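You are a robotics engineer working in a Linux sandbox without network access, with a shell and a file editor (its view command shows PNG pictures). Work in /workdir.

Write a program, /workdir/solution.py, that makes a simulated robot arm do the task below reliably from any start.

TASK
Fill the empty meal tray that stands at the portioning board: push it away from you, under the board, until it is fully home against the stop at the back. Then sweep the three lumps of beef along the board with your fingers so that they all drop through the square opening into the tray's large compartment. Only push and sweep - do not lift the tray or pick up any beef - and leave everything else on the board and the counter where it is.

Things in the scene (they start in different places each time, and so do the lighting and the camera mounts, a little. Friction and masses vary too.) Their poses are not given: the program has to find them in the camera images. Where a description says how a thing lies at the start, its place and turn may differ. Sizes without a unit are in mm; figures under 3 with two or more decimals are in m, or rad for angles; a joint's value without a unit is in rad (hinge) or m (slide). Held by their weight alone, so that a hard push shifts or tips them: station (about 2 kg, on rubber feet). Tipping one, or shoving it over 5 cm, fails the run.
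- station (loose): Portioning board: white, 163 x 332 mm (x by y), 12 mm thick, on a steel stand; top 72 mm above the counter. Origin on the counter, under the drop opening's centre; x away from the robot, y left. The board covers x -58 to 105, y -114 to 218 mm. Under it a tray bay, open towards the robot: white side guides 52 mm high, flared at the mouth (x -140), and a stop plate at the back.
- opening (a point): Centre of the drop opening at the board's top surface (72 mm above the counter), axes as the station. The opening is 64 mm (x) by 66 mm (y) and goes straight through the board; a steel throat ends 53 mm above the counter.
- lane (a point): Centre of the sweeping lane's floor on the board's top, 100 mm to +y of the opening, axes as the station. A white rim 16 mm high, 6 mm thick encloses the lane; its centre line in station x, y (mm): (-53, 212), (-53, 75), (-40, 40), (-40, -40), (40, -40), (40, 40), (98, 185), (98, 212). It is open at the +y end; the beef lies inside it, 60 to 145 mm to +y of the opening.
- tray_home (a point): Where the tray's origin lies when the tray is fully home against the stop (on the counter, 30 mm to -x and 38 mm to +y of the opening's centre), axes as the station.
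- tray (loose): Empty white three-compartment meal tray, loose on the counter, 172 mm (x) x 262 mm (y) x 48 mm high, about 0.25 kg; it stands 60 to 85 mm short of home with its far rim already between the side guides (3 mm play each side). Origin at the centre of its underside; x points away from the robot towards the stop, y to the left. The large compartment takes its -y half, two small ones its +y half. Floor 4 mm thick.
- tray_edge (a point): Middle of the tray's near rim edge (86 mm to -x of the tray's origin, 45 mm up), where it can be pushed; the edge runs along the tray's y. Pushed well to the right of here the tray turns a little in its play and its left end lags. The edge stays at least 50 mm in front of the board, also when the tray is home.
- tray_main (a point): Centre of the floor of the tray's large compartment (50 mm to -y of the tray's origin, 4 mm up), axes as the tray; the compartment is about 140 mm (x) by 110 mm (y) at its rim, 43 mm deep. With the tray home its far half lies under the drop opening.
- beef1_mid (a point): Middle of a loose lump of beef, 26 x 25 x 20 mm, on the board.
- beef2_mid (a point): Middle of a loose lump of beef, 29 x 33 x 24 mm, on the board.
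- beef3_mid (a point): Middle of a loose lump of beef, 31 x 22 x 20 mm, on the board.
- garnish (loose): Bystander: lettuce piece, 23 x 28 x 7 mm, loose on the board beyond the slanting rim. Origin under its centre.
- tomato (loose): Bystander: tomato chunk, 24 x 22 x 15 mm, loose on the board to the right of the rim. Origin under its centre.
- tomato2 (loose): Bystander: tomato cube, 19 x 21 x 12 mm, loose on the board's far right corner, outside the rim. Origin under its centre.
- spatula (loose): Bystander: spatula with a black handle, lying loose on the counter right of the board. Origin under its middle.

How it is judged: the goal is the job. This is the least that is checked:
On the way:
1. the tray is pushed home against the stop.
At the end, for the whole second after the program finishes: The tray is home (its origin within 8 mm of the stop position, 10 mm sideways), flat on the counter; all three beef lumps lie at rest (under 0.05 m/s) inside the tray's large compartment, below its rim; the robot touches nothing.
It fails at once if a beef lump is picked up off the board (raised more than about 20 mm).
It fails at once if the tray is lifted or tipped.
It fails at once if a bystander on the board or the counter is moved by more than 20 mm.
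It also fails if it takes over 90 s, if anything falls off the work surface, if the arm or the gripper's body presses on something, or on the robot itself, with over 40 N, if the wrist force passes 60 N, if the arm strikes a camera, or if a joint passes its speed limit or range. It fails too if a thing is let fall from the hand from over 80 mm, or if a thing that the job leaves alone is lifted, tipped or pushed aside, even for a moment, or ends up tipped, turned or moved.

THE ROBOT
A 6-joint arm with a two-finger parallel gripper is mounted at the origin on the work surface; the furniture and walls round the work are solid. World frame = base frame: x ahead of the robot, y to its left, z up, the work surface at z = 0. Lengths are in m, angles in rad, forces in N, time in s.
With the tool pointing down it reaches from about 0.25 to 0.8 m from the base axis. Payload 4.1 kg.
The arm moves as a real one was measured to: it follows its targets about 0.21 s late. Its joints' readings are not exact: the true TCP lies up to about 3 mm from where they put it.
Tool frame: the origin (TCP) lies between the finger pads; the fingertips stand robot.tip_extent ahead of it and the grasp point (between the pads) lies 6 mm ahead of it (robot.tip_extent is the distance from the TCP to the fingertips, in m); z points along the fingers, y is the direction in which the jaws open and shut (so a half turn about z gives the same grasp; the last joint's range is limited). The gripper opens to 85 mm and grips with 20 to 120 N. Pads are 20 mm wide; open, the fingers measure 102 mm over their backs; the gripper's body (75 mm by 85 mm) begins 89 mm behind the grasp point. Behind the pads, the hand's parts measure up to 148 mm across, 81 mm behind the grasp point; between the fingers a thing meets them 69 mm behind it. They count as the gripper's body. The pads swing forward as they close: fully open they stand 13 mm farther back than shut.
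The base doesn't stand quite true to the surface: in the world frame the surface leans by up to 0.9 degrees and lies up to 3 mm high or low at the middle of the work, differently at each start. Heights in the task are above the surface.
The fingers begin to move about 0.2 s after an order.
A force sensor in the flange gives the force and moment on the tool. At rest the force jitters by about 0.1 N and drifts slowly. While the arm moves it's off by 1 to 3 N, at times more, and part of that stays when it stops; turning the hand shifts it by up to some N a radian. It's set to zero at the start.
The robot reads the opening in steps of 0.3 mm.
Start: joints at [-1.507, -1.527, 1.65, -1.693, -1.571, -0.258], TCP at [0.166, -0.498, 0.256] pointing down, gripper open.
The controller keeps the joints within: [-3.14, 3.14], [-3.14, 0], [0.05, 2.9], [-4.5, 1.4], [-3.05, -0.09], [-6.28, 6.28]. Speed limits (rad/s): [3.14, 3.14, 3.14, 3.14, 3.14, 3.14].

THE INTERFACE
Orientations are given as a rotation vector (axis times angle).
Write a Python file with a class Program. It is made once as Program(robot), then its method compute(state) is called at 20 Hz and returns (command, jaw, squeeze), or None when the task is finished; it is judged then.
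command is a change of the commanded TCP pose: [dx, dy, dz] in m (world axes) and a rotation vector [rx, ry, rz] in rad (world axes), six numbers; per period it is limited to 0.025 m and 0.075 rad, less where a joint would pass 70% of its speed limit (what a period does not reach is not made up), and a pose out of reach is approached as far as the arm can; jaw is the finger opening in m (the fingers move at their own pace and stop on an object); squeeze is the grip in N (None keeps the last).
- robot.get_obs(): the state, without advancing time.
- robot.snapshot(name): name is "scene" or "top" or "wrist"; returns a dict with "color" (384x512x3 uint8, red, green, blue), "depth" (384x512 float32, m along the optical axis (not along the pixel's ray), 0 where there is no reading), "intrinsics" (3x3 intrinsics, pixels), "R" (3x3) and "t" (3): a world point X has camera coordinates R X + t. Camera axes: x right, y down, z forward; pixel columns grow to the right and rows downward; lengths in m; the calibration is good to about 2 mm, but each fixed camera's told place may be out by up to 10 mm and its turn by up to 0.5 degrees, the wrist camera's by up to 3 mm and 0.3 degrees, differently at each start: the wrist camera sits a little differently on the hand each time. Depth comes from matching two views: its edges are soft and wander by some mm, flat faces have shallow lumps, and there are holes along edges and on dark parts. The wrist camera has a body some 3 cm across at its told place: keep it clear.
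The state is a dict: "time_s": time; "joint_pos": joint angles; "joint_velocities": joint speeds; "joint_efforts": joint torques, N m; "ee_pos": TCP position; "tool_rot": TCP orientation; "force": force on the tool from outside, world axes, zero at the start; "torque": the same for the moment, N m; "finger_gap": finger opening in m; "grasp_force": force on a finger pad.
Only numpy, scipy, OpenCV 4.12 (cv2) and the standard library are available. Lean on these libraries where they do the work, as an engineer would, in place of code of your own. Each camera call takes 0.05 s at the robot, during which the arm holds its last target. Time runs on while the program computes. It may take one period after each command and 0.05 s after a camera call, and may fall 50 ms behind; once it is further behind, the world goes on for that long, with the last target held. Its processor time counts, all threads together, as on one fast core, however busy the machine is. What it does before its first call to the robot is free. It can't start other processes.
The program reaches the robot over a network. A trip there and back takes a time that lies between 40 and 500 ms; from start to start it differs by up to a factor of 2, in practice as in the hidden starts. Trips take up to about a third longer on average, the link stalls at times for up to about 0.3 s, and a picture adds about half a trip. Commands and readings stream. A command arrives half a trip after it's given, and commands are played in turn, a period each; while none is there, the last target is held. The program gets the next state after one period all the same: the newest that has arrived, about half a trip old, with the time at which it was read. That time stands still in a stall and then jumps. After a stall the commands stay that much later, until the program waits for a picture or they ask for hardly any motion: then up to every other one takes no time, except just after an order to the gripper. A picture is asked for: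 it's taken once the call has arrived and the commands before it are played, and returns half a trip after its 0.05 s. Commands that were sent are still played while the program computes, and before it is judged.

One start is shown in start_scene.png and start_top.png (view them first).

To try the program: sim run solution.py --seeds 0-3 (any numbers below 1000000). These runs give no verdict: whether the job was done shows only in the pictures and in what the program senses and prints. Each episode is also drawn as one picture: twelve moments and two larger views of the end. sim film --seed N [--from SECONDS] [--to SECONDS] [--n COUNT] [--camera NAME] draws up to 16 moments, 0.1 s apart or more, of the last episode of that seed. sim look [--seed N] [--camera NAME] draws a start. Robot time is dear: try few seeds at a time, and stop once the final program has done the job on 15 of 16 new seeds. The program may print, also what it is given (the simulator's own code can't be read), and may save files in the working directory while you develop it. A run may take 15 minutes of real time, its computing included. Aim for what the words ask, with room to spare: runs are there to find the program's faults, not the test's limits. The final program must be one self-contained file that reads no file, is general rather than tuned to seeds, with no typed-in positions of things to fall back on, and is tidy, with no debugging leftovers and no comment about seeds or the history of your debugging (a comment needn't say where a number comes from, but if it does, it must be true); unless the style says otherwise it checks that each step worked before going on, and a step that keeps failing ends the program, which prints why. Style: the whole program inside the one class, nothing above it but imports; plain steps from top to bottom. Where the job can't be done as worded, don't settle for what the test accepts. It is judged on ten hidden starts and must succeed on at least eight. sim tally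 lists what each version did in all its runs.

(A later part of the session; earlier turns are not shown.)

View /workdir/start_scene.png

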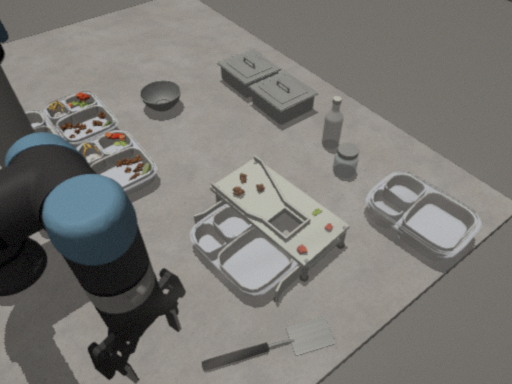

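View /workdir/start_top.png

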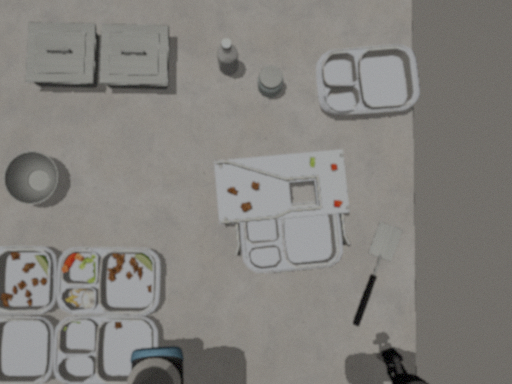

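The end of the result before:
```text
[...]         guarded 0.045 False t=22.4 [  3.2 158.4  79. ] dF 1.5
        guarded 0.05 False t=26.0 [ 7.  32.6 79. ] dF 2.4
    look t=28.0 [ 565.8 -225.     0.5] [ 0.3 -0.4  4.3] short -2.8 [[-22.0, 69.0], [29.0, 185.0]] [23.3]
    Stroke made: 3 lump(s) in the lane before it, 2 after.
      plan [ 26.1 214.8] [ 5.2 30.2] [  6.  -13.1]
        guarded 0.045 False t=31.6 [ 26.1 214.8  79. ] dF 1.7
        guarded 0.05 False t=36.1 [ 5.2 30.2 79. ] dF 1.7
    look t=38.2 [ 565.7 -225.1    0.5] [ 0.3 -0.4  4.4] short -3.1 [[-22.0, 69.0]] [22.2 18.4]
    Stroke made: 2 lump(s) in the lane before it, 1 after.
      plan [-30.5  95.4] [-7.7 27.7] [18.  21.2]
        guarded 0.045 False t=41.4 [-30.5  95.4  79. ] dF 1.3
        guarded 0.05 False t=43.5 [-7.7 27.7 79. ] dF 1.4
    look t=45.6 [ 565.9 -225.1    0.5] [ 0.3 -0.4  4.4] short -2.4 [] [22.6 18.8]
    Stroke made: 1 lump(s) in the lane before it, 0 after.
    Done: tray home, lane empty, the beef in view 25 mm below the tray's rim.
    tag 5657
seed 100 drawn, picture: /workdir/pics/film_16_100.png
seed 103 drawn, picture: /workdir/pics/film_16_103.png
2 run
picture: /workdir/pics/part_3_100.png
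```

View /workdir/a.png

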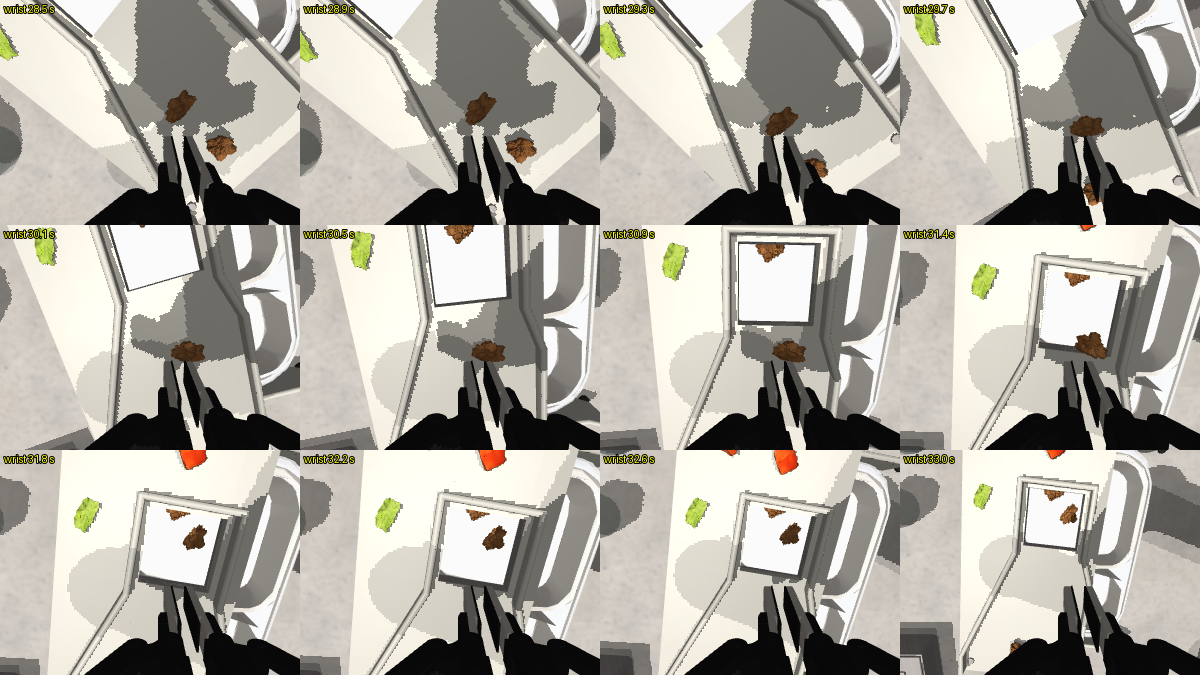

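```bash
cd /workdir; cat solution.py; sim run solution.py --seeds 200-207
```

```text
import itertools

import cv2
import numpy as np
from scipy.cluster.vq import kmeans, vq
from scipy.interpolate import BPoly
from scipy.optimize import least_squares
from scipy.spatial import KDTree
from scipy.spatial.distance import cdist
from scipy.spatial.transform import Rotation, Slerp


class Program:
    """Push the meal tray home, then sweep the beef into it lump by lump.

    Lengths are in m. Points are in the station's frame unless called "world".
    """

    # The station, the tray and the beef.
    BOARD_SIZE = np.array([0.163, 0.332])
    BOARD_CENTRE = np.array([0.0235, 0.052])
    BOARD_TOP = 0.072
    RIM_TOP = 0.088
    RIM_HALF = 0.003
    RIM = np.array([(-53, 212), (-53, 75), (-40, 40), (-40, -40),
                    (40, -40), (40, 40), (98, 185), (98, 212)]) / 1000
    OPENING_EDGE = 0.033                    # the y at which the lane meets the opening
    HOME_EDGE = np.array([-0.116, 0.038])   # middle of the tray's near edge at home
    TRAY_TOP = 0.048
    COMPARTMENT_CENTRE = np.array([-0.030, -0.012])
    COMPARTMENT_SIZE = np.array([0.140, 0.110])
    LUMPS = 3
    LUMP_RADIUS = 0.022                     # no single lump is larger

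    # The hand points down, its jaws along x and its camera to -y.
    HAND = Rotation.from_euler("xz", [np.pi, -np.pi / 2])
    PAD_WIDTH = 0.020
    FINGER_THICKNESS = 0.008
    FORK_GAP = 0.010                        # slightly parted fingers keep a lump centred
    VIEW = (-0.075, 0.085, 0.240)           # fingertip position for wrist pictures
    SLANT_VIEW = (-0.080, 0.105, 0.200)     # with a quarter turn, shows more of the tray's floor
    TRAVEL_Z = 0.120
    PUSH_Z = 0.030
    SWEEP_Z = BOARD_TOP + 0.007

    PERIOD = 0.05                           # s
    TURN_SPEED = 0.8                        # rad/s
    FORCE_DRIFT = 4.0                       # N/rad; turning the hand shifts the force reading
    LAST_STROKE_TIME = 70.0                 # s; a later stroke might overrun the time allowed

    def __init__(self, robot):
        self.robot = robot
        self.state = robot.get_obs()
        self.target_pos = np.array(self.state["ee_pos"])
        self.target_rot = Rotation.from_rotvec(self.state["tool_rot"])
        self.jaw = 0.0
        self.origin = None                  # the station's pose in the world
        self.axes = None
        self.patches = []                   # the last wrist picture's points
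        self.plain = None
        self.steps = self.run()

    def compute(self, state):
        self.state = state
        try:
            return next(self.steps), self.jaw, 20.0
        except StopIteration:
            return None
        except RuntimeError as reason:
            print(f"Stopped: {reason}.")
            return None

    # ------------------------------------------------------------------ the job

    def run(self):
        self.find_station()
        yield from self.push_tray_home()
        yield from self.sweep_beef()
        yield from self.check_result()

    def find_station(self):
        """Place the station roughly: the board-sized slab in the top camera's picture."""
        for _ in range(3):
            shot = self.robot.snapshot("top")
            world, valid = self.cloud(shot), shot["depth"] > 0
            height = world[..., 2] - self.counter_height(world, valid)
            slabs = valid & (height > self.BOARD_TOP - 0.012) & (height < self.TRAVEL_Z)
            slabs = cv2.medianBlur(slabs.astype(np.uint8), 3)
            slabs = cv2.morphologyEx(slabs, cv2.MORPH_OPEN, np.ones((7, 7), np.uint8))
            count, labels = cv2.connectedComponents(slabs)
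            for label in range(1, count):
                outline = world[valid & (labels == label), :2].astype(np.float32)
                centre, size, angle = cv2.minAreaRect(outline)
                if np.all(abs(np.sort(size) - self.BOARD_SIZE) < 0.03):
                    self.axes = Rotation.from_euler("z", (angle + 45) % 90 - 45, degrees=True)
                    self.origin = np.r_[centre, 0] - self.axes.apply([*self.BOARD_CENTRE, 0])
                    return
        raise RuntimeError("the top camera does not show the portioning board")

    def push_tray_home(self):
        """Push the middle of the near rim with shut fingers and feel for the stop."""
        home_x, y = self.HOME_EDGE - [self.FINGER_THICKNESS, 0]
        yield from self.look()
        for _ in range(3):
            start_x = home_x - self.tray_shortfall() - 0.015
            yield from self.move([start_x, y, self.TRAVEL_Z], 0.25)
            yield from self.settle()
            for x, speed, limit in ((start_x, 0.07, 10),            # down behind the rim
                                    (home_x - 0.007, 0.035, 10),    # nearly home
                                    (home_x + 0.008, 0.0015, 4)):   # creep to the stop
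                blocked = yield from self.move([x, y, self.PUSH_Z], speed, force_limit=limit)
                if blocked:
                    break
            clear_x = self.fingertip()[0] - 0.012
            yield from self.move([clear_x, y, self.PUSH_Z], 0.05)
            yield from self.move([clear_x, y, self.TRAVEL_Z], 0.20)
            yield from self.look()
            shortfall = self.tray_shortfall()
            if blocked and shortfall < 0.002:
                return
        raise RuntimeError(f"the tray does not reach its stop ({shortfall * 1000:.0f} mm short)")

    def sweep_beef(self):
        """Make one stroke at a time, and look again, until the lane is empty."""
        self.jaw = self.FORK_GAP
        fruitless = 0
        lumps = self.lumps_in_lane()
        if not lumps:
            raise RuntimeError("no beef is to be seen in the lane")
        while lumps:
            if fruitless >= 4 or self.state["time_s"] > self.LAST_STROKE_TIME:
                raise RuntimeError(f"{len(lumps)} lump(s) of beef would not go into the opening")
            path, turns = self.plan_stroke(lumps)
            stroke = np.c_[path, np.full(len(path), self.SWEEP_Z)]
            yield from self.move([*path[0], self.TRAVEL_Z], 0.25, turns[0])
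            yield from self.settle()
            blocked = yield from self.move(stroke[0], 0.045, turns[0], force_limit=6)
            if not blocked:
                blocked = yield from self.move(stroke, 0.05, turns, force_limit=6)
            if blocked:
                print("The fingers met resistance; looking again.")
            yield from self.move([*self.fingertip()[:2], self.TRAVEL_Z], 0.12, self.hand_turn())
            yield from self.look()
            before, lumps = len(lumps), self.lumps_in_lane()
            fruitless = 0 if len(lumps) < before else fruitless + 1
            print(f"Stroke made: {before} lump(s) in the lane before it, {len(lumps)} after.")

    def check_result(self):
        """Look into the tray from a second place. The board may still hide some of the beef."""
        if self.tray_shortfall() > 0.004:
            raise RuntimeError("the tray has left its stop")
        heights = self.beef_heights_in_tray()
        yield from self.look(self.SLANT_VIEW, np.pi / 2)
        heights += self.beef_heights_in_tray()
        if not heights:
            raise RuntimeError("the lane is empty, but no beef is to be seen in the tray")
        if max(heights) > self.TRAY_TOP:
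            raise RuntimeError("the beef is heaped above the tray's rim")
        print("Done: tray home, lane empty, the beef in view "
              f"{(self.TRAY_TOP - max(heights)) * 1000:.0f} mm below the tray's rim.")

    # ------------------------------------------------------------------ planning

    def plan_stroke(self, lumps):
        """Try a fan of curves from every lump to the opening; return the best path and turns."""
        options = []
        for index, lump in enumerate(lumps):
            others = KDTree(np.vstack([np.empty((0, 2))] + lumps[:index] + lumps[index + 1:]))
            for heading, lead, end_x in itertools.product(
                    np.radians([-60, -48, -36, -27, -18, -9, 0, 6, 12, 18, 26, 36, 48]),
                    (0.2, 0.45), (-0.012, 0.0, 0.012)):
                options.append(self.rate_stroke(lump, others, heading, lead, end_x))
        cost, path, turns = min(options, key=lambda option: option[0])
        if np.isinf(cost):
            raise RuntimeError("there is no room for the fingers behind any lump")
        return path, turns

    def rate_stroke(self, lump, others, heading, lead, end_x):
        """Cost, finger path and hand turns for steering a lump along one Bezier curve.

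        The curve sets out at `heading` (0 is -y), towards a control point `lead` of the way
        along, and ends over the opening at `end_x`.
        """
        centre = lump.mean(axis=0)
        radius = np.linalg.norm(lump - centre, axis=1).max()
        end = np.array([end_x, np.clip(centre[1] - 0.03, -0.02, 0.008)])
        outset = np.array([np.sin(heading), -np.cos(heading)])
        control = centre + lead * np.linalg.norm(end - centre) * outset
        curve = BPoly(np.array([centre, control, end])[:, None], [0, 1])
        samples = np.r_[0, np.linspace(0, 1, 20)]
        track, ahead = curve(samples), curve(samples, nu=1)
        ahead /= np.linalg.norm(ahead, axis=1, keepdims=True)
        across = np.c_[-ahead[:, 1], ahead[:, 0]]
        turns = np.arctan2(ahead[:, 0], -ahead[:, 1])

        # The fingers come down a little behind the lump, then follow it, held off the rim.
        wanted = track + (((lump - centre) @ outset).min() - self.PAD_WIDTH / 2) * ahead
        wanted[0] -= 0.007 * outset
        grid = np.array(list(itertools.product((-1, -0.5, 0, 0.5, 1), (-1, 0, 1))))
        footprint = (grid[:, :1] * (self.FORK_GAP / 2 + self.FINGER_THICKNESS) * across[:, None]
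                     + grid[:, 1:] * self.PAD_WIDTH / 2 * ahead[:, None])
        near, far = self.lane_walls(wanted[:, 1:] + footprint[..., 1])
        path = wanted.copy()
        path[:, 0] = np.clip(wanted[:, 0], (near - footprint[..., 0]).max(axis=1) + 0.004,
                             (far - footprint[..., 0]).min(axis=1) - 0.004)

        fingers = path[:, None] + footprint
        finger_room = others.query(fingers, distance_upper_bound=0.02)[0].min(axis=1)
        if min(finger_room[0], cdist(fingers[0], lump).min()) < 0.003:
            return np.inf, path, turns
        lump_room = others.query(track[3:])[0].min() - radius
        rim_room = (self.rim_distance(np.zeros(3), np.c_[track, np.zeros(len(track))])
                    - self.RIM_HALF - radius)
        cost = (10 * max(0.008 - finger_room.min(), 0)
                + 10 * max(0.010 - lump_room, 0)
                + 4 * np.maximum(0.016 - rim_room, 0).mean()
                + 3 * abs(path - wanted).max()
                + 0.012 * np.ptp(turns) + 0.1 * abs(end_x) + 0.1 * centre[1])
        return cost, path, turns

    def lane_walls(self, y):
        """The x of the rim's near and far inner faces at y."""
        near, far = self.RIM[3::-1], self.RIM[4:]
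        return (np.interp(y, near[:, 1], near[:, 0]) + self.RIM_HALF,
                np.interp(y, far[:, 1], far[:, 0]) - self.RIM_HALF)

    # ------------------------------------------------------------------ seeing

    def look(self, view=VIEW, turn=0.0):
        """Take a wrist picture; refit the station; keep the beef patches and the other points."""
        yield from self.move(view, 0.30, turn)
        yield from self.settle()
        for _ in range(3):
            shot = self.robot.snapshot("wrist")
            world, valid = self.cloud(shot), shot["depth"] > 0
            colour = cv2.blur(shot["color"], (3, 3)) + 3.0
            redness = colour[..., 0] / colour[..., 1]
            red = redness > 1.12 * np.median(redness)
            if self.fit_station(world[valid & ~red][::3]):
                points = self.to_station(world)
                self.plain = points[valid & ~red]
                self.patches = self.find_patches(points, red, valid)
                return
        raise RuntimeError("the wrist camera does not show the board's rim where it should be")

    def find_patches(self, points, red, valid):
        """The points of each red patch, without the board and its rim: shadows can redden those."""
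        candidates = points[red]
        height = candidates[:, 2] - self.BOARD_TOP
        on_rim = (height > 0) & (self.rim_distance(np.zeros(3), candidates) < self.RIM_HALF + 0.002)
        mask = np.zeros(red.shape, np.uint8)
        mask[red] = (abs(height) > 0.002) & ~on_rim
        mask = cv2.morphologyEx(mask, cv2.MORPH_OPEN, np.ones((5, 5), np.uint8))
        count, labels = cv2.connectedComponents(mask)
        patches = [points[valid & (labels == label)] for label in range(1, count)]
        return [patch for patch in patches if len(patch) > 40]

    def fit_station(self, world):
        """Refine the station's pose: height and lean from the board, the rest from the rim."""
        for reach in (0.020, 0.008, 0.005):
            points = self.to_station(world)
            board = points[np.all(abs(points[:, :2] - self.BOARD_CENTRE) < self.BOARD_SIZE / 2, axis=1)
                           & (abs(points[:, 2] - self.BOARD_TOP) < reach)]
            if len(board) < 2000:
                return False
            slope_x, slope_y, height = self.fit_plane(board[::10], 0.001)
            self.shift_station([0, 0, height - self.BOARD_TOP], [slope_y, -slope_x, 0])

            points = self.to_station(world)
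            rim = points[abs(points[:, 2] - self.RIM_TOP) < 0.005]
            rim = rim[self.rim_distance(np.zeros(3), rim) < reach + self.RIM_HALF]
            if len(rim) < 300:
                return False
            fit = least_squares(self.rim_distance, np.zeros(3), args=(rim,),
                                loss="soft_l1", f_scale=0.004)
            self.shift_station([*fit.x[:2], 0], [0, 0, fit.x[2]])
        return np.median(fit.fun) < self.RIM_HALF

    def rim_distance(self, shift, points):
        """Distances from the points to the rim's centre line, were it shifted by (x, y, yaw)."""
        moved = Rotation.from_euler("z", -shift[2]).apply(points - [*shift[:2], 0])
        sides = np.diff(self.RIM, axis=0)
        offsets = moved[:, None, :2] - self.RIM[:-1]
        along = np.clip((offsets * sides).sum(axis=2) / (sides ** 2).sum(axis=1), 0, 1)
        return np.linalg.norm(offsets - along[..., None] * sides, axis=2).min(axis=1)

    def tray_shortfall(self):
        """How far the tray's near edge stands from its home position."""
        x, y, z = self.plain.T
        on_rim = (abs(z - self.TRAY_TOP) < 0.006) & (abs(x - self.HOME_EDGE[0] + 0.04) < 0.065)
        edge = []
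        for strip_y in self.HOME_EDGE[1] + np.linspace(-0.06, 0.06, 13):
            strip = x[on_rim & (abs(y - strip_y) < 0.005)]
            if len(strip) > 20:
                edge.append(np.sort(strip)[4])
        if len(edge) < 5:
            raise RuntimeError("the tray's near edge is not to be seen")
        return self.HOME_EDGE[0] - np.median(edge)

    def lumps_in_lane(self):
        """The (x, y) points of each lump on the board: the fewest clusters of lump size."""
        beef = np.empty((0, 2))
        for patch in self.patches:
            x, y, z = np.median(patch, axis=0)
            near, far = self.lane_walls(y)
            if (near < x < far and self.RIM[:, 1].min() < y < self.RIM[:, 1].max() + 0.01
                    and self.BOARD_TOP + 0.003 < z < self.TRAVEL_Z):
                beef = np.vstack([beef, patch[abs(patch[:, 2] - z) < 0.02, :2]])
        if len(beef) == 0:
            return []
        for count in range(1, self.LUMPS + 1):
            centres, _ = kmeans(beef, count, iter=10, seed=0)
            labels, distances = vq(beef, centres)
            if np.percentile(distances, 99.5) < self.LUMP_RADIUS:
                break
        return [beef[labels == label] for label in range(len(centres))]

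    def beef_heights_in_tray(self):
        """The height of each patch of beef seen in the large compartment."""
        heights = []
        for patch in self.patches:
            middle = np.median(patch, axis=0)
            inside = np.all(abs(middle[:2] - self.COMPARTMENT_CENTRE) < self.COMPARTMENT_SIZE / 2)
            if inside and middle[2] < self.BOARD_TOP:
                heights.append(middle[2])
        return heights

    def counter_height(self, world, valid):
        """The counter's world height under every pixel."""
        plane = self.fit_plane(world[valid & (abs(world[..., 2]) < 0.035)][::50], 0.003)
        return world[..., :2] @ plane[:2] + plane[2]

    @staticmethod
    def fit_plane(points, noise):
        """Robust fit of z = a x + b y + c; returns (a, b, c)."""
        basis = np.c_[points[:, :2], np.ones(len(points))]
        return least_squares(lambda plane: basis @ plane - points[:, 2],
                             [0, 0, np.median(points[:, 2])], loss="cauchy", f_scale=noise).x

    @staticmethod
    def cloud(shot):
        """The world point of every pixel."""
        rows, columns = np.indices(shot["depth"].shape)
        rays = np.dstack([columns, rows, np.ones(rows.shape)]) @ np.linalg.inv(shot["intrinsics"]).T
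        return (rays * shot["depth"][..., None] - shot["t"]) @ shot["R"]

    def to_station(self, world):
        return (world - self.origin) @ self.axes.as_matrix()

    def shift_station(self, offset, turn):
        self.origin = self.origin + self.axes.apply(offset)
        self.axes = self.axes * Rotation.from_rotvec(turn)

    # ------------------------------------------------------------------ moving

    def move(self, waypoints, speed, turns=0.0, force_limit=None):
        """Lead the fingertips through the waypoints, the hand turned about z as given for each.

        With a force limit the move waits for the arm to arrive; should the force change by
        more than the limit, it returns to where that was felt and reports True.
        """
        goals = np.atleast_2d(waypoints) + [0, 0, self.robot.tip_extent]
        route = np.vstack([self.target_pos, self.origin + self.axes.apply(goals)])
        hands = self.axes * Rotation.from_rotvec(np.outer(turns, [0, 0, 1])) * self.HAND
        hands = Rotation.concatenate([self.target_rot, hands])
        durations = np.maximum(np.linalg.norm(np.diff(route, axis=0), axis=1) / speed,
                               (hands[1:] * hands[:-1].inv()).magnitude() / self.TURN_SPEED)
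        times = np.r_[0, np.cumsum(durations + 1e-6)]
        hand_at = Slerp(times, hands)
        pace = np.convolve(np.ones(int(times[-1] / self.PERIOD) + 1), np.ones(6))  # a trapezoid
        if force_limit is not None:
            pace = np.r_[pace, np.zeros(60)]
        free_force = np.array(self.state["force"])

        for rate, time in zip(pace, np.cumsum(pace) / pace.sum() * times[-1]):
            if force_limit is not None:
                drift = self.FORCE_DRIFT * (self.target_rot * hands[0].inv()).magnitude()
                if np.linalg.norm(self.state["force"] - free_force) > force_limit + drift:
                    for position in np.linspace(self.target_pos, self.state["ee_pos"], 4)[1:]:
                        yield self.command(position, self.target_rot)
                    return True
                if rate == 0 and self.arrived():
                    break
            position = np.array([np.interp(time, times, axis) for axis in route.T])
            yield self.command(position, hand_at(time))
        return False

    def settle(self):
        for _ in range(80):
            if self.arrived():
                return
            yield self.command(self.target_pos, self.target_rot)
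        raise RuntimeError("the arm does not reach its target")

    def arrived(self):
        return np.linalg.norm(self.state["ee_pos"] - self.target_pos) < 0.0005

    def fingertip(self):
        """The commanded position of the fingertips."""
        return self.to_station(self.target_pos) - [0, 0, self.robot.tip_extent]

    def hand_turn(self):
        """The commanded turn of the hand about z."""
        return (self.axes.inv() * self.target_rot * self.HAND.inv()).as_rotvec()[2]

    def command(self, position, rotation):
        """The command that takes the TCP's target to a world pose."""
        step = np.r_[position - self.target_pos, (rotation * self.target_rot.inv()).as_rotvec()]
        self.target_pos, self.target_rot = position, rotation
        return step
seed 200: ran (49.03 s, 0.23 s of it while the program computed)
  peaks (forces smoothed over 0.04 s; joint_speed as a share of its limit): {'wrist_N': 7.51, 'joint_speed': 0.27}
  printed:
    Stroke made: 3 lump(s) in the lane before it, 2 after.
    Stroke made: 2 lump(s) in the lane before it, 1 after.
    Stroke made: 1 lump(s) in the lane before it, 0 after.
    Done: tray home, lane empty, the beef in view 27 mm below the tray's rim.
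seed 201: ran (48.29 s, 0.23 s of it while the program computed)
  peaks (forces smoothed over 0.04 s; joint_speed as a share of its limit): {'wrist_N': 6.24, 'joint_speed': 0.24}
  printed:
    Stroke made: 3 lump(s) in the lane before it, 2 after.
    Stroke made: 2 lump(s) in the lane before it, 1 after.
    Stroke made: 1 lump(s) in the lane before it, 0 after.
    Done: tray home, lane empty, the beef in view 25 mm below the tray's rim.
seed 202: ran (50.88 s, 0.17 s of it while the program computed)
  peaks (forces smoothed over 0.04 s; joint_speed as a share of its limit): {'wrist_N': 7.57, 'joint_speed': 0.3}
  printed:
    Stroke made: 3 lump(s) in the lane before it, 2 after.
    Stroke made: 2 lump(s) in the lane before it, 1 after.
    Stroke made: 1 lump(s) in the lane before it, 0 after.
    Done: tray home, lane empty, the beef in view 29 mm below the tray's rim.
seed 203: ran (51.28 s, 0.19 s of it while the program computed)
  peaks (forces smoothed over 0.04 s; joint_speed as a share of its limit): {'wrist_N': 7.37, 'joint_speed': 0.27}
  printed:
    Stroke made: 3 lump(s) in the lane before it, 2 after.
    Stroke made: 2 lump(s) in the lane before it, 1 after.
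    Stroke made: 1 lump(s) in the lane before it, 0 after.
    Done: tray home, lane empty, the beef in view 26 mm below the tray's rim.
seed 204: ran (49.96 s, 0.18 s of it while the program computed)
  peaks (forces smoothed over 0.04 s; joint_speed as a share of its limit): {'wrist_N': 7.25, 'joint_speed': 0.26}
  printed:
    Stroke made: 3 lump(s) in the lane before it, 2 after.
    Stroke made: 2 lump(s) in the lane before it, 1 after.
    Stroke made: 1 lump(s) in the lane before it, 0 after.
    Done: tray home, lane empty, the beef in view 22 mm below the tray's rim.
seed 205: ran (48.98 s, 0.2 s of it while the program computed)
  peaks (forces smoothed over 0.04 s; joint_speed as a share of its limit): {'wrist_N': 8.18, 'joint_speed': 0.27}
  printed:
    Stroke made: 3 lump(s) in the lane before it, 2 after.
    Stroke made: 2 lump(s) in the lane before it, 1 after.
    Stroke made: 1 lump(s) in the lane before it, 0 after.
    Done: tray home, lane empty, the beef in view 24 mm below the tray's rim.
seed 206: ran (47.78 s, 0.19 s of it while the program computed)
  peaks (forces smoothed over 0.04 s; joint_speed as a share of its limit): {'wrist_N': 7.34, 'joint_speed': 0.26}
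  printed:
    Stroke made: 3 lump(s) in the lane before it, 2 after.
    Stroke made: 2 lump(s) in the lane before it, 1 after.
    Stroke made: 1 lump(s) in the lane before it, 0 after.
    Done: tray home, lane empty, the beef in view 25 mm below the tray's rim.
seed 207: ran (47.16 s, 0.13 s of it while the program computed)
  peaks (forces smoothed over 0.04 s; joint_speed as a share of its limit): {'wrist_N': 7.07, 'joint_speed': 0.25}
  printed:
    Stroke made: 3 lump(s) in the lane before it, 2 after.
    Stroke made: 2 lump(s) in the lane before it, 1 after.
    Stroke made: 1 lump(s) in the lane before it, 0 after.
    Done: tray home, lane empty, the beef in view 26 mm below the tray's rim.
seed 200 drawn, picture: /workdir/pics/film_24_200.png
seed 201 drawn, picture: /workdir/pics/film_24_201.png
seed 202 drawn, picture: /workdir/pics/film_24_202.png
seed 203 drawn, picture: /workdir/pics/film_24_203.png
seed 204 drawn, picture: /workdir/pics/film_24_204.png
seed 205 drawn, picture: /workdir/pics/film_24_205.png
seed 206 drawn, picture: /workdir/pics/film_24_206.png
seed 207 drawn, picture: /workdir/pics/film_24_207.png
8 run
```

```bash
cd /workdir; sim run solution.py --seeds 208-215 | grep -v drawn; python3 -c "
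import cv2,glob,numpy as np
for n,r in (('a',range(200,208)),('b',range(208,216))):
    t=[]
    for s in r:
        im=cv2.imread(glob.glob(f'pics/film_*_{s}.png')[0])[675:,:1130].copy();cv2.putText(im,str(s),(10,60),0,1.2,(0,0,255),3);t.append(cv2.resize(im,None,fx=.85,fy=.85,interpolation=cv2.INTER_AREA))
    cv2.imwrite(n+'.png',np.vstack([np.hstack(t[i:i+2]) for i in range(0,8,2)]))"; sim tally
```

View /workdir/a.png

View /workdir/b.png

```text
seed 208: ran (49.18 s, 0.31 s of it while the program computed)
  peaks (forces smoothed over 0.04 s; joint_speed as a share of its limit): {'wrist_N': 7.84, 'joint_speed': 0.27}
  printed:
    Stroke made: 3 lump(s) in the lane before it, 2 after.
    Stroke made: 2 lump(s) in the lane before it, 1 after.
    Stroke made: 1 lump(s) in the lane before it, 0 after.
    Done: tray home, lane empty, the beef in view 28 mm below the tray's rim.
seed 209: ran (48.59 s, 0.17 s of it while the program computed)
  peaks (forces smoothed over 0.04 s; joint_speed as a share of its limit): {'wrist_N': 8.07, 'joint_speed': 0.29}
  printed:
    Stroke made: 3 lump(s) in the lane before it, 2 after.
    Stroke made: 2 lump(s) in the lane before it, 1 after.
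    Stroke made: 1 lump(s) in the lane before it, 0 after.
    Done: tray home, lane empty, the beef in view 27 mm below the tray's rim.
seed 210: ran (50.8 s, 0.17 s of it while the program computed)
  peaks (forces smoothed over 0.04 s; joint_speed as a share of its limit): {'wrist_N': 6.32, 'joint_speed': 0.24}
  printed:
    Stroke made: 3 lump(s) in the lane before it, 2 after.
    Stroke made: 2 lump(s) in the lane before it, 1 after.
    Stroke made: 1 lump(s) in the lane before it, 0 after.
    Done: tray home, lane empty, the beef in view 30 mm below the tray's rim.
seed 211: ran (50.05 s, 0.2 s of it while the program computed)
  peaks (forces smoothed over 0.04 s; joint_speed as a share of its limit): {'wrist_N': 6.79, 'joint_speed': 0.26}
  printed:
    Stroke made: 3 lump(s) in the lane before it, 2 after.
    Stroke made: 2 lump(s) in the lane before it, 1 after.
    Stroke made: 1 lump(s) in the lane before it, 0 after.
    Done: tray home, lane empty, the beef in view 27 mm below the tray's rim.
seed 212: ran (48.08 s, 0.16 s of it while the program computed)
  peaks (forces smoothed over 0.04 s; joint_speed as a share of its limit): {'wrist_N': 6.35, 'joint_speed': 0.31}
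  printed:
    Stroke made: 3 lump(s) in the lane before it, 2 after.
    Stroke made: 2 lump(s) in the lane before it, 1 after.
    Stroke made: 1 lump(s) in the lane before it, 0 after.
    Done: tray home, lane empty, the beef in view 25 mm below the tray's rim.
seed 213: ran (49.43 s, 0.08 s of it while the program computed)
  peaks (forces smoothed over 0.04 s; joint_speed as a share of its limit): {'wrist_N': 7.15, 'joint_speed': 0.25}
  printed:
    Stroke made: 3 lump(s) in the lane before it, 2 after.
    Stroke made: 2 lump(s) in the lane before it, 1 after.
    Stroke made: 1 lump(s) in the lane before it, 0 after.
    Done: tray home, lane empty, the beef in view 25 mm below the tray's rim.
seed 214: ran (48.82 s, 0.33 s of it while the program computed)
  peaks (forces smoothed over 0.04 s; joint_speed as a share of its limit): {'wrist_N': 6.93, 'joint_speed': 0.27}
  printed:
    Stroke made: 3 lump(s) in the lane before it, 2 after.
    Stroke made: 2 lump(s) in the lane before it, 1 after.
    Stroke made: 1 lump(s) in the lane before it, 0 after.
    Done: tray home, lane empty, the beef in view 30 mm below the tray's rim.
seed 215: ran (47.11 s, 0.19 s of it while the program computed)
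  peaks (forces smoothed over 0.04 s; joint_speed as a share of its limit): {'wrist_N': 6.61, 'joint_speed': 0.27}
  printed:
    Stroke made: 3 lump(s) in the lane before it, 2 after.
    Stroke made: 2 lump(s) in the lane before it, 1 after.
    Stroke made: 1 lump(s) in the lane before it, 0 after.
    Done: tray home, lane empty, the beef in view 27 mm below the tray's rim.
8 run
version 1, probe.py: 1 runs, on seeds 0; peak wrist force 0 N, highest fall 0 mm, largest shift of a thing to be left alone 0 mm
version 2, probe.py: 1 runs, on seeds 6; peak wrist force 2 N, highest fall 0 mm, largest shift of a thing to be left alone 0 mm
version 3, dev.py: 2 runs, on seeds 0-1; peak wrist force 8 N, highest fall 52 mm, largest shift of a thing to be left alone 0 mm
version 4, dev.py: 4 runs, on seeds 3-6; peak wrist force 8 N, highest fall 51 mm, largest shift of a thing to be left alone 0 mm
version 5, solution.py: 4 runs, on seeds 100-103; peak wrist force 14 N, highest fall 39 mm, largest shift of a thing to be left alone 4 mm
version 6, dev.py: 2 runs, on seeds 100,103; peak wrist force 14 N, highest fall 39 mm, largest shift of a thing to be left alone 2 mm
version 7, dev.py: 2 runs, on seeds 100,103; peak wrist force 8 N, highest fall 41 mm, largest shift of a thing to be left alone 0 mm
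version 8, solution.py as it stands: 16 runs, on seeds 200-215; peak wrist force 8 N, highest fall 57 mm, largest shift of a thing to be left alone 0 mm
```

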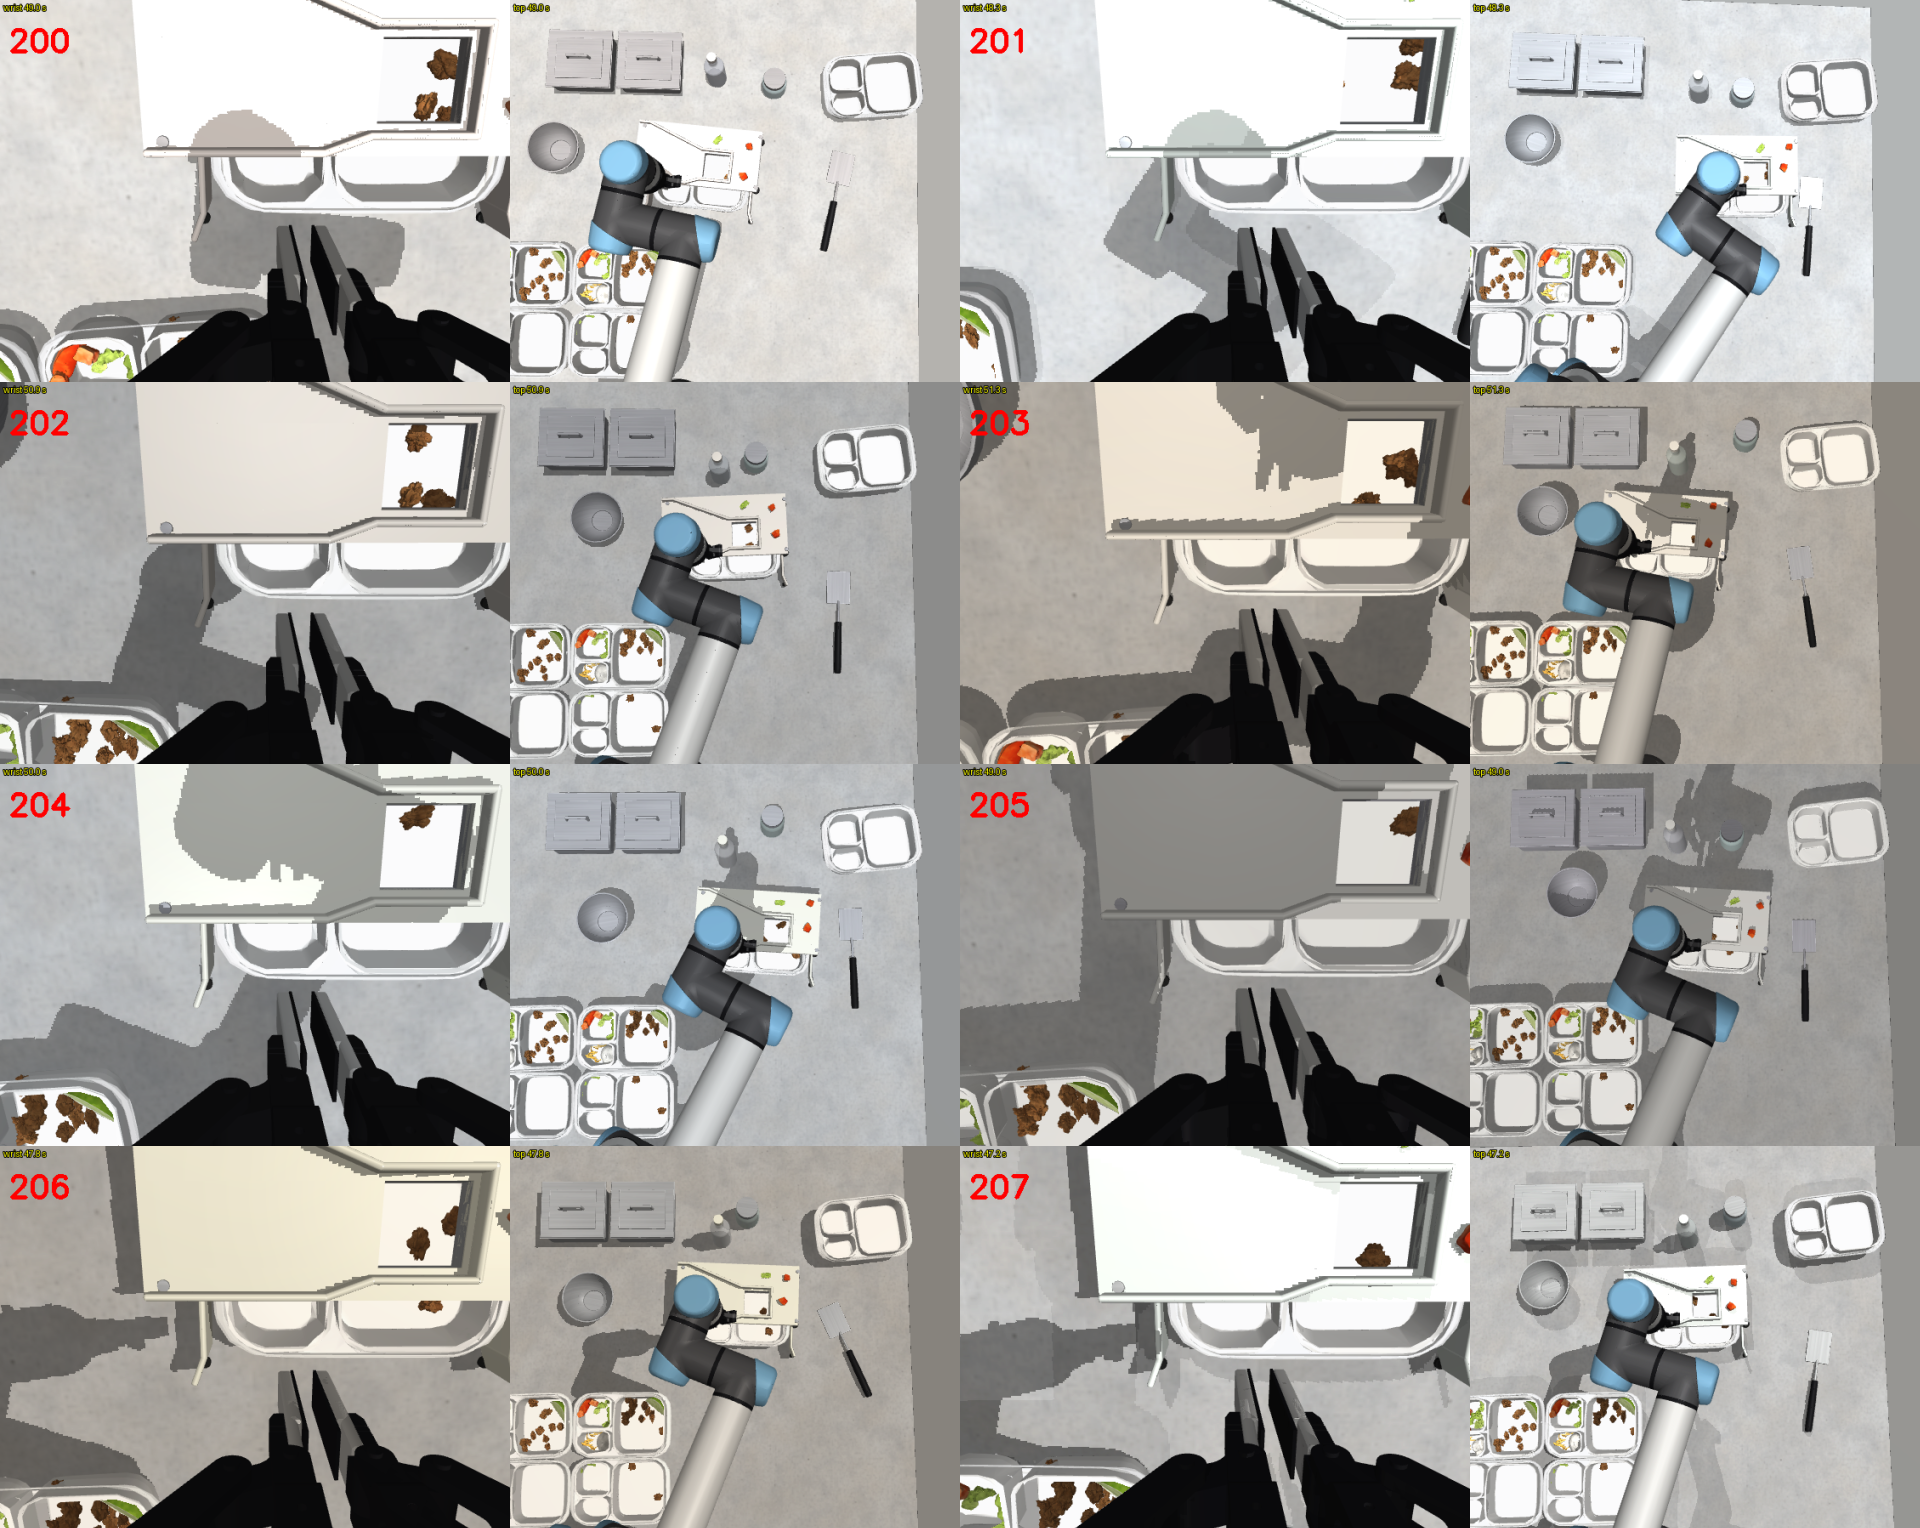

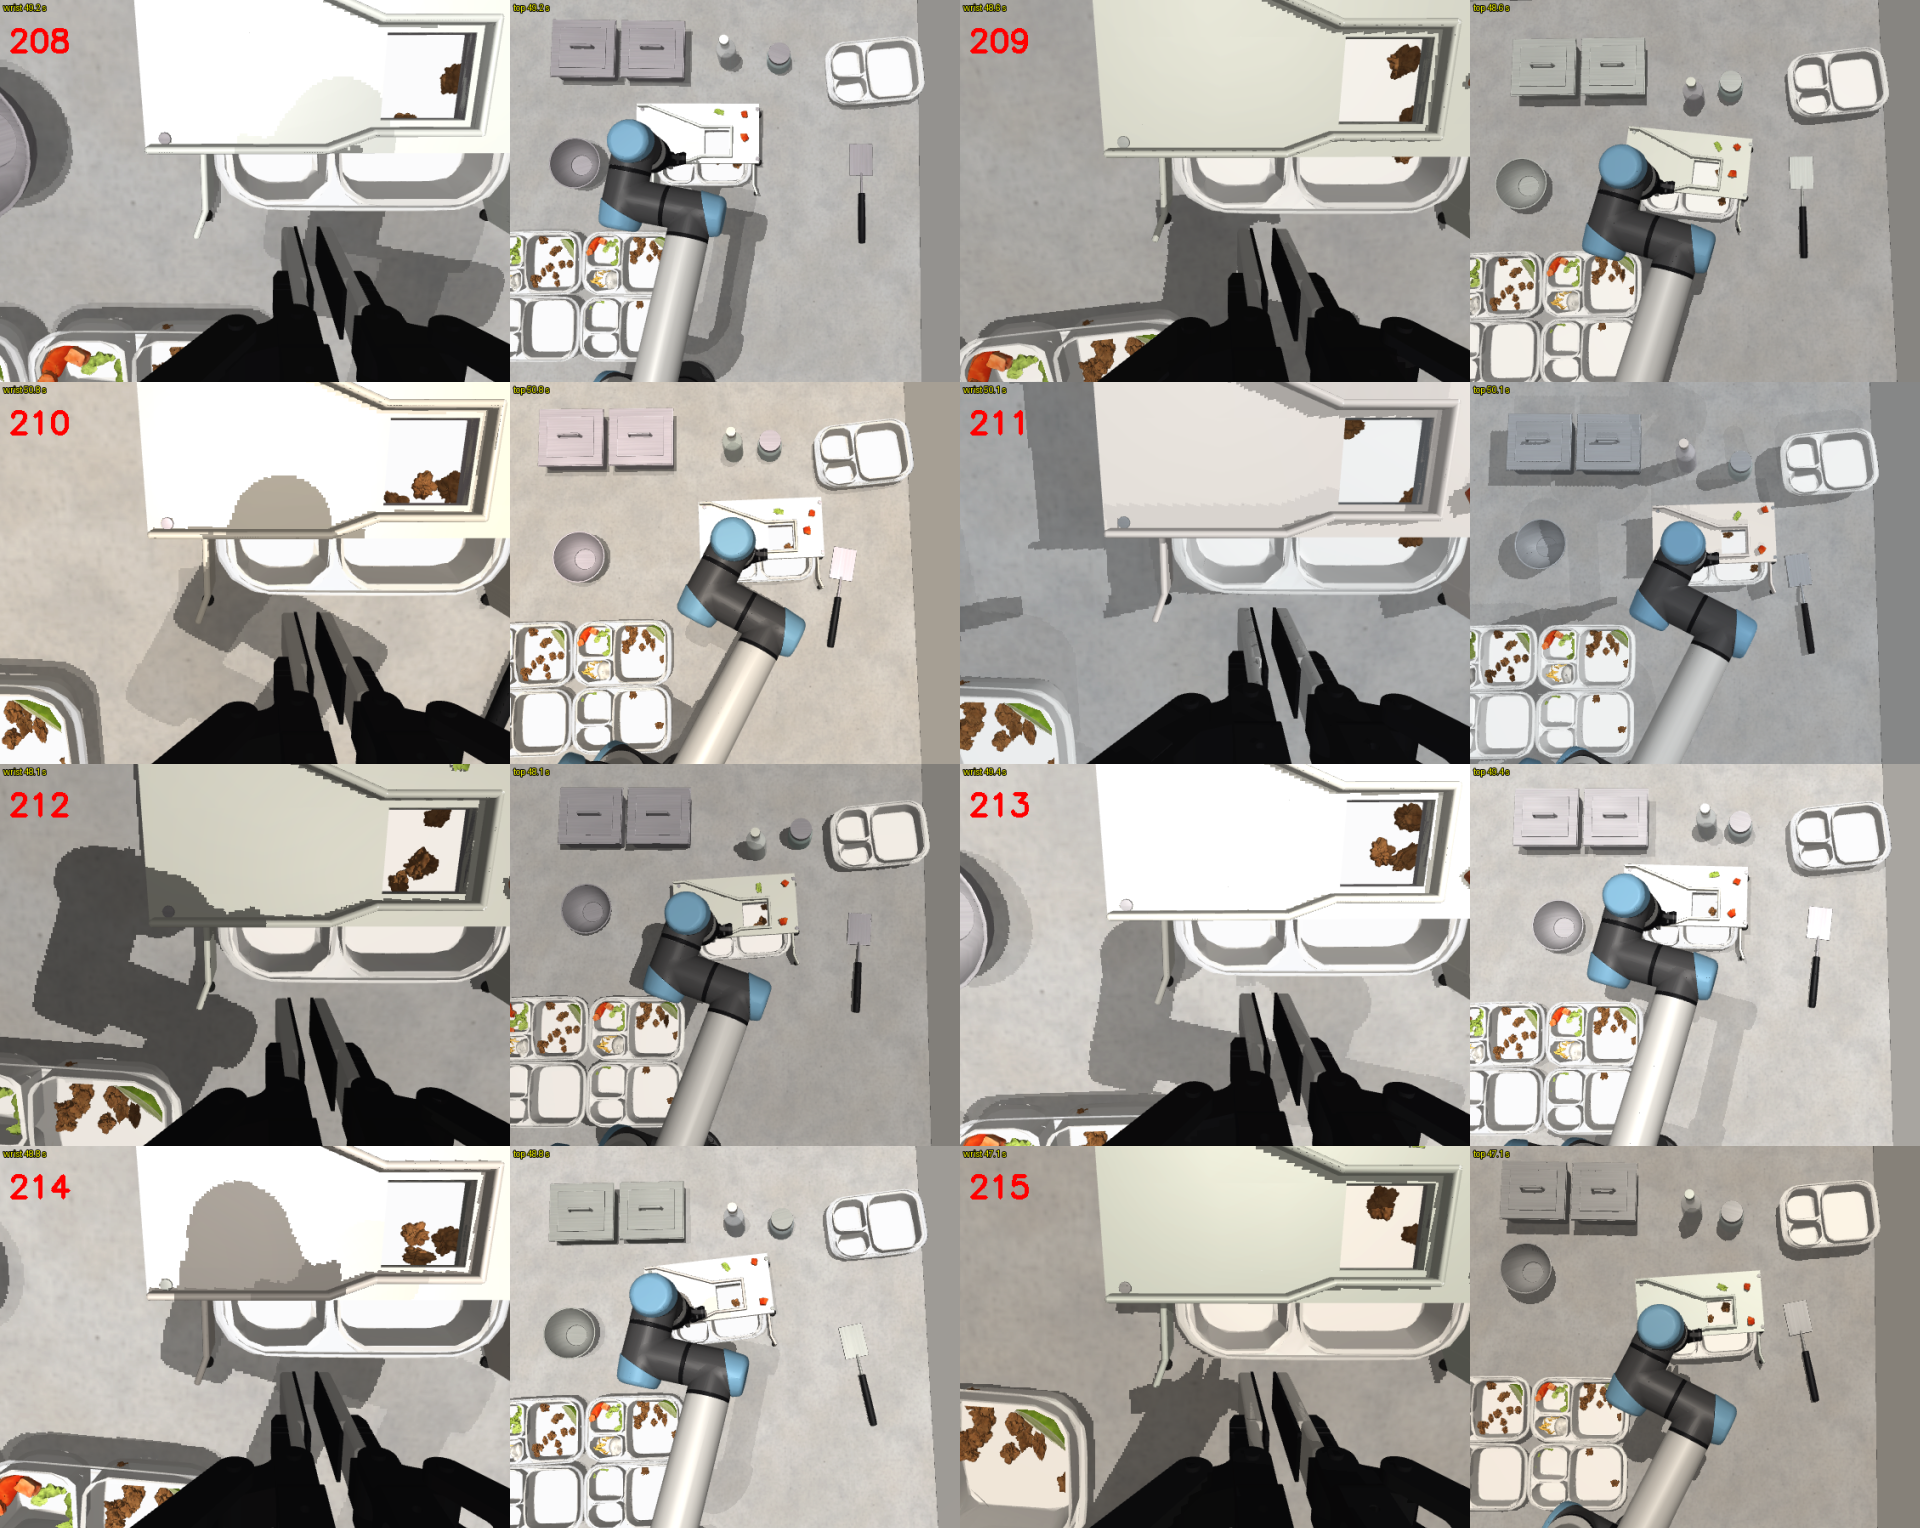

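```bash
cd /workdir; rm -rf d __pycache__ ed*.py v?.py off*.py dev.py dbg_tail.py probe.py a.png b.png m.png; ls; sim tally | tail -1
```

```text
pics
solution.py
start_scene.png
start_top.png
version 8, solution.py as it stands: 16 runs, on seeds 200-215; peak wrist force 8 N, highest fall 57 mm, largest shift of a thing to be left alone 0 mm
```

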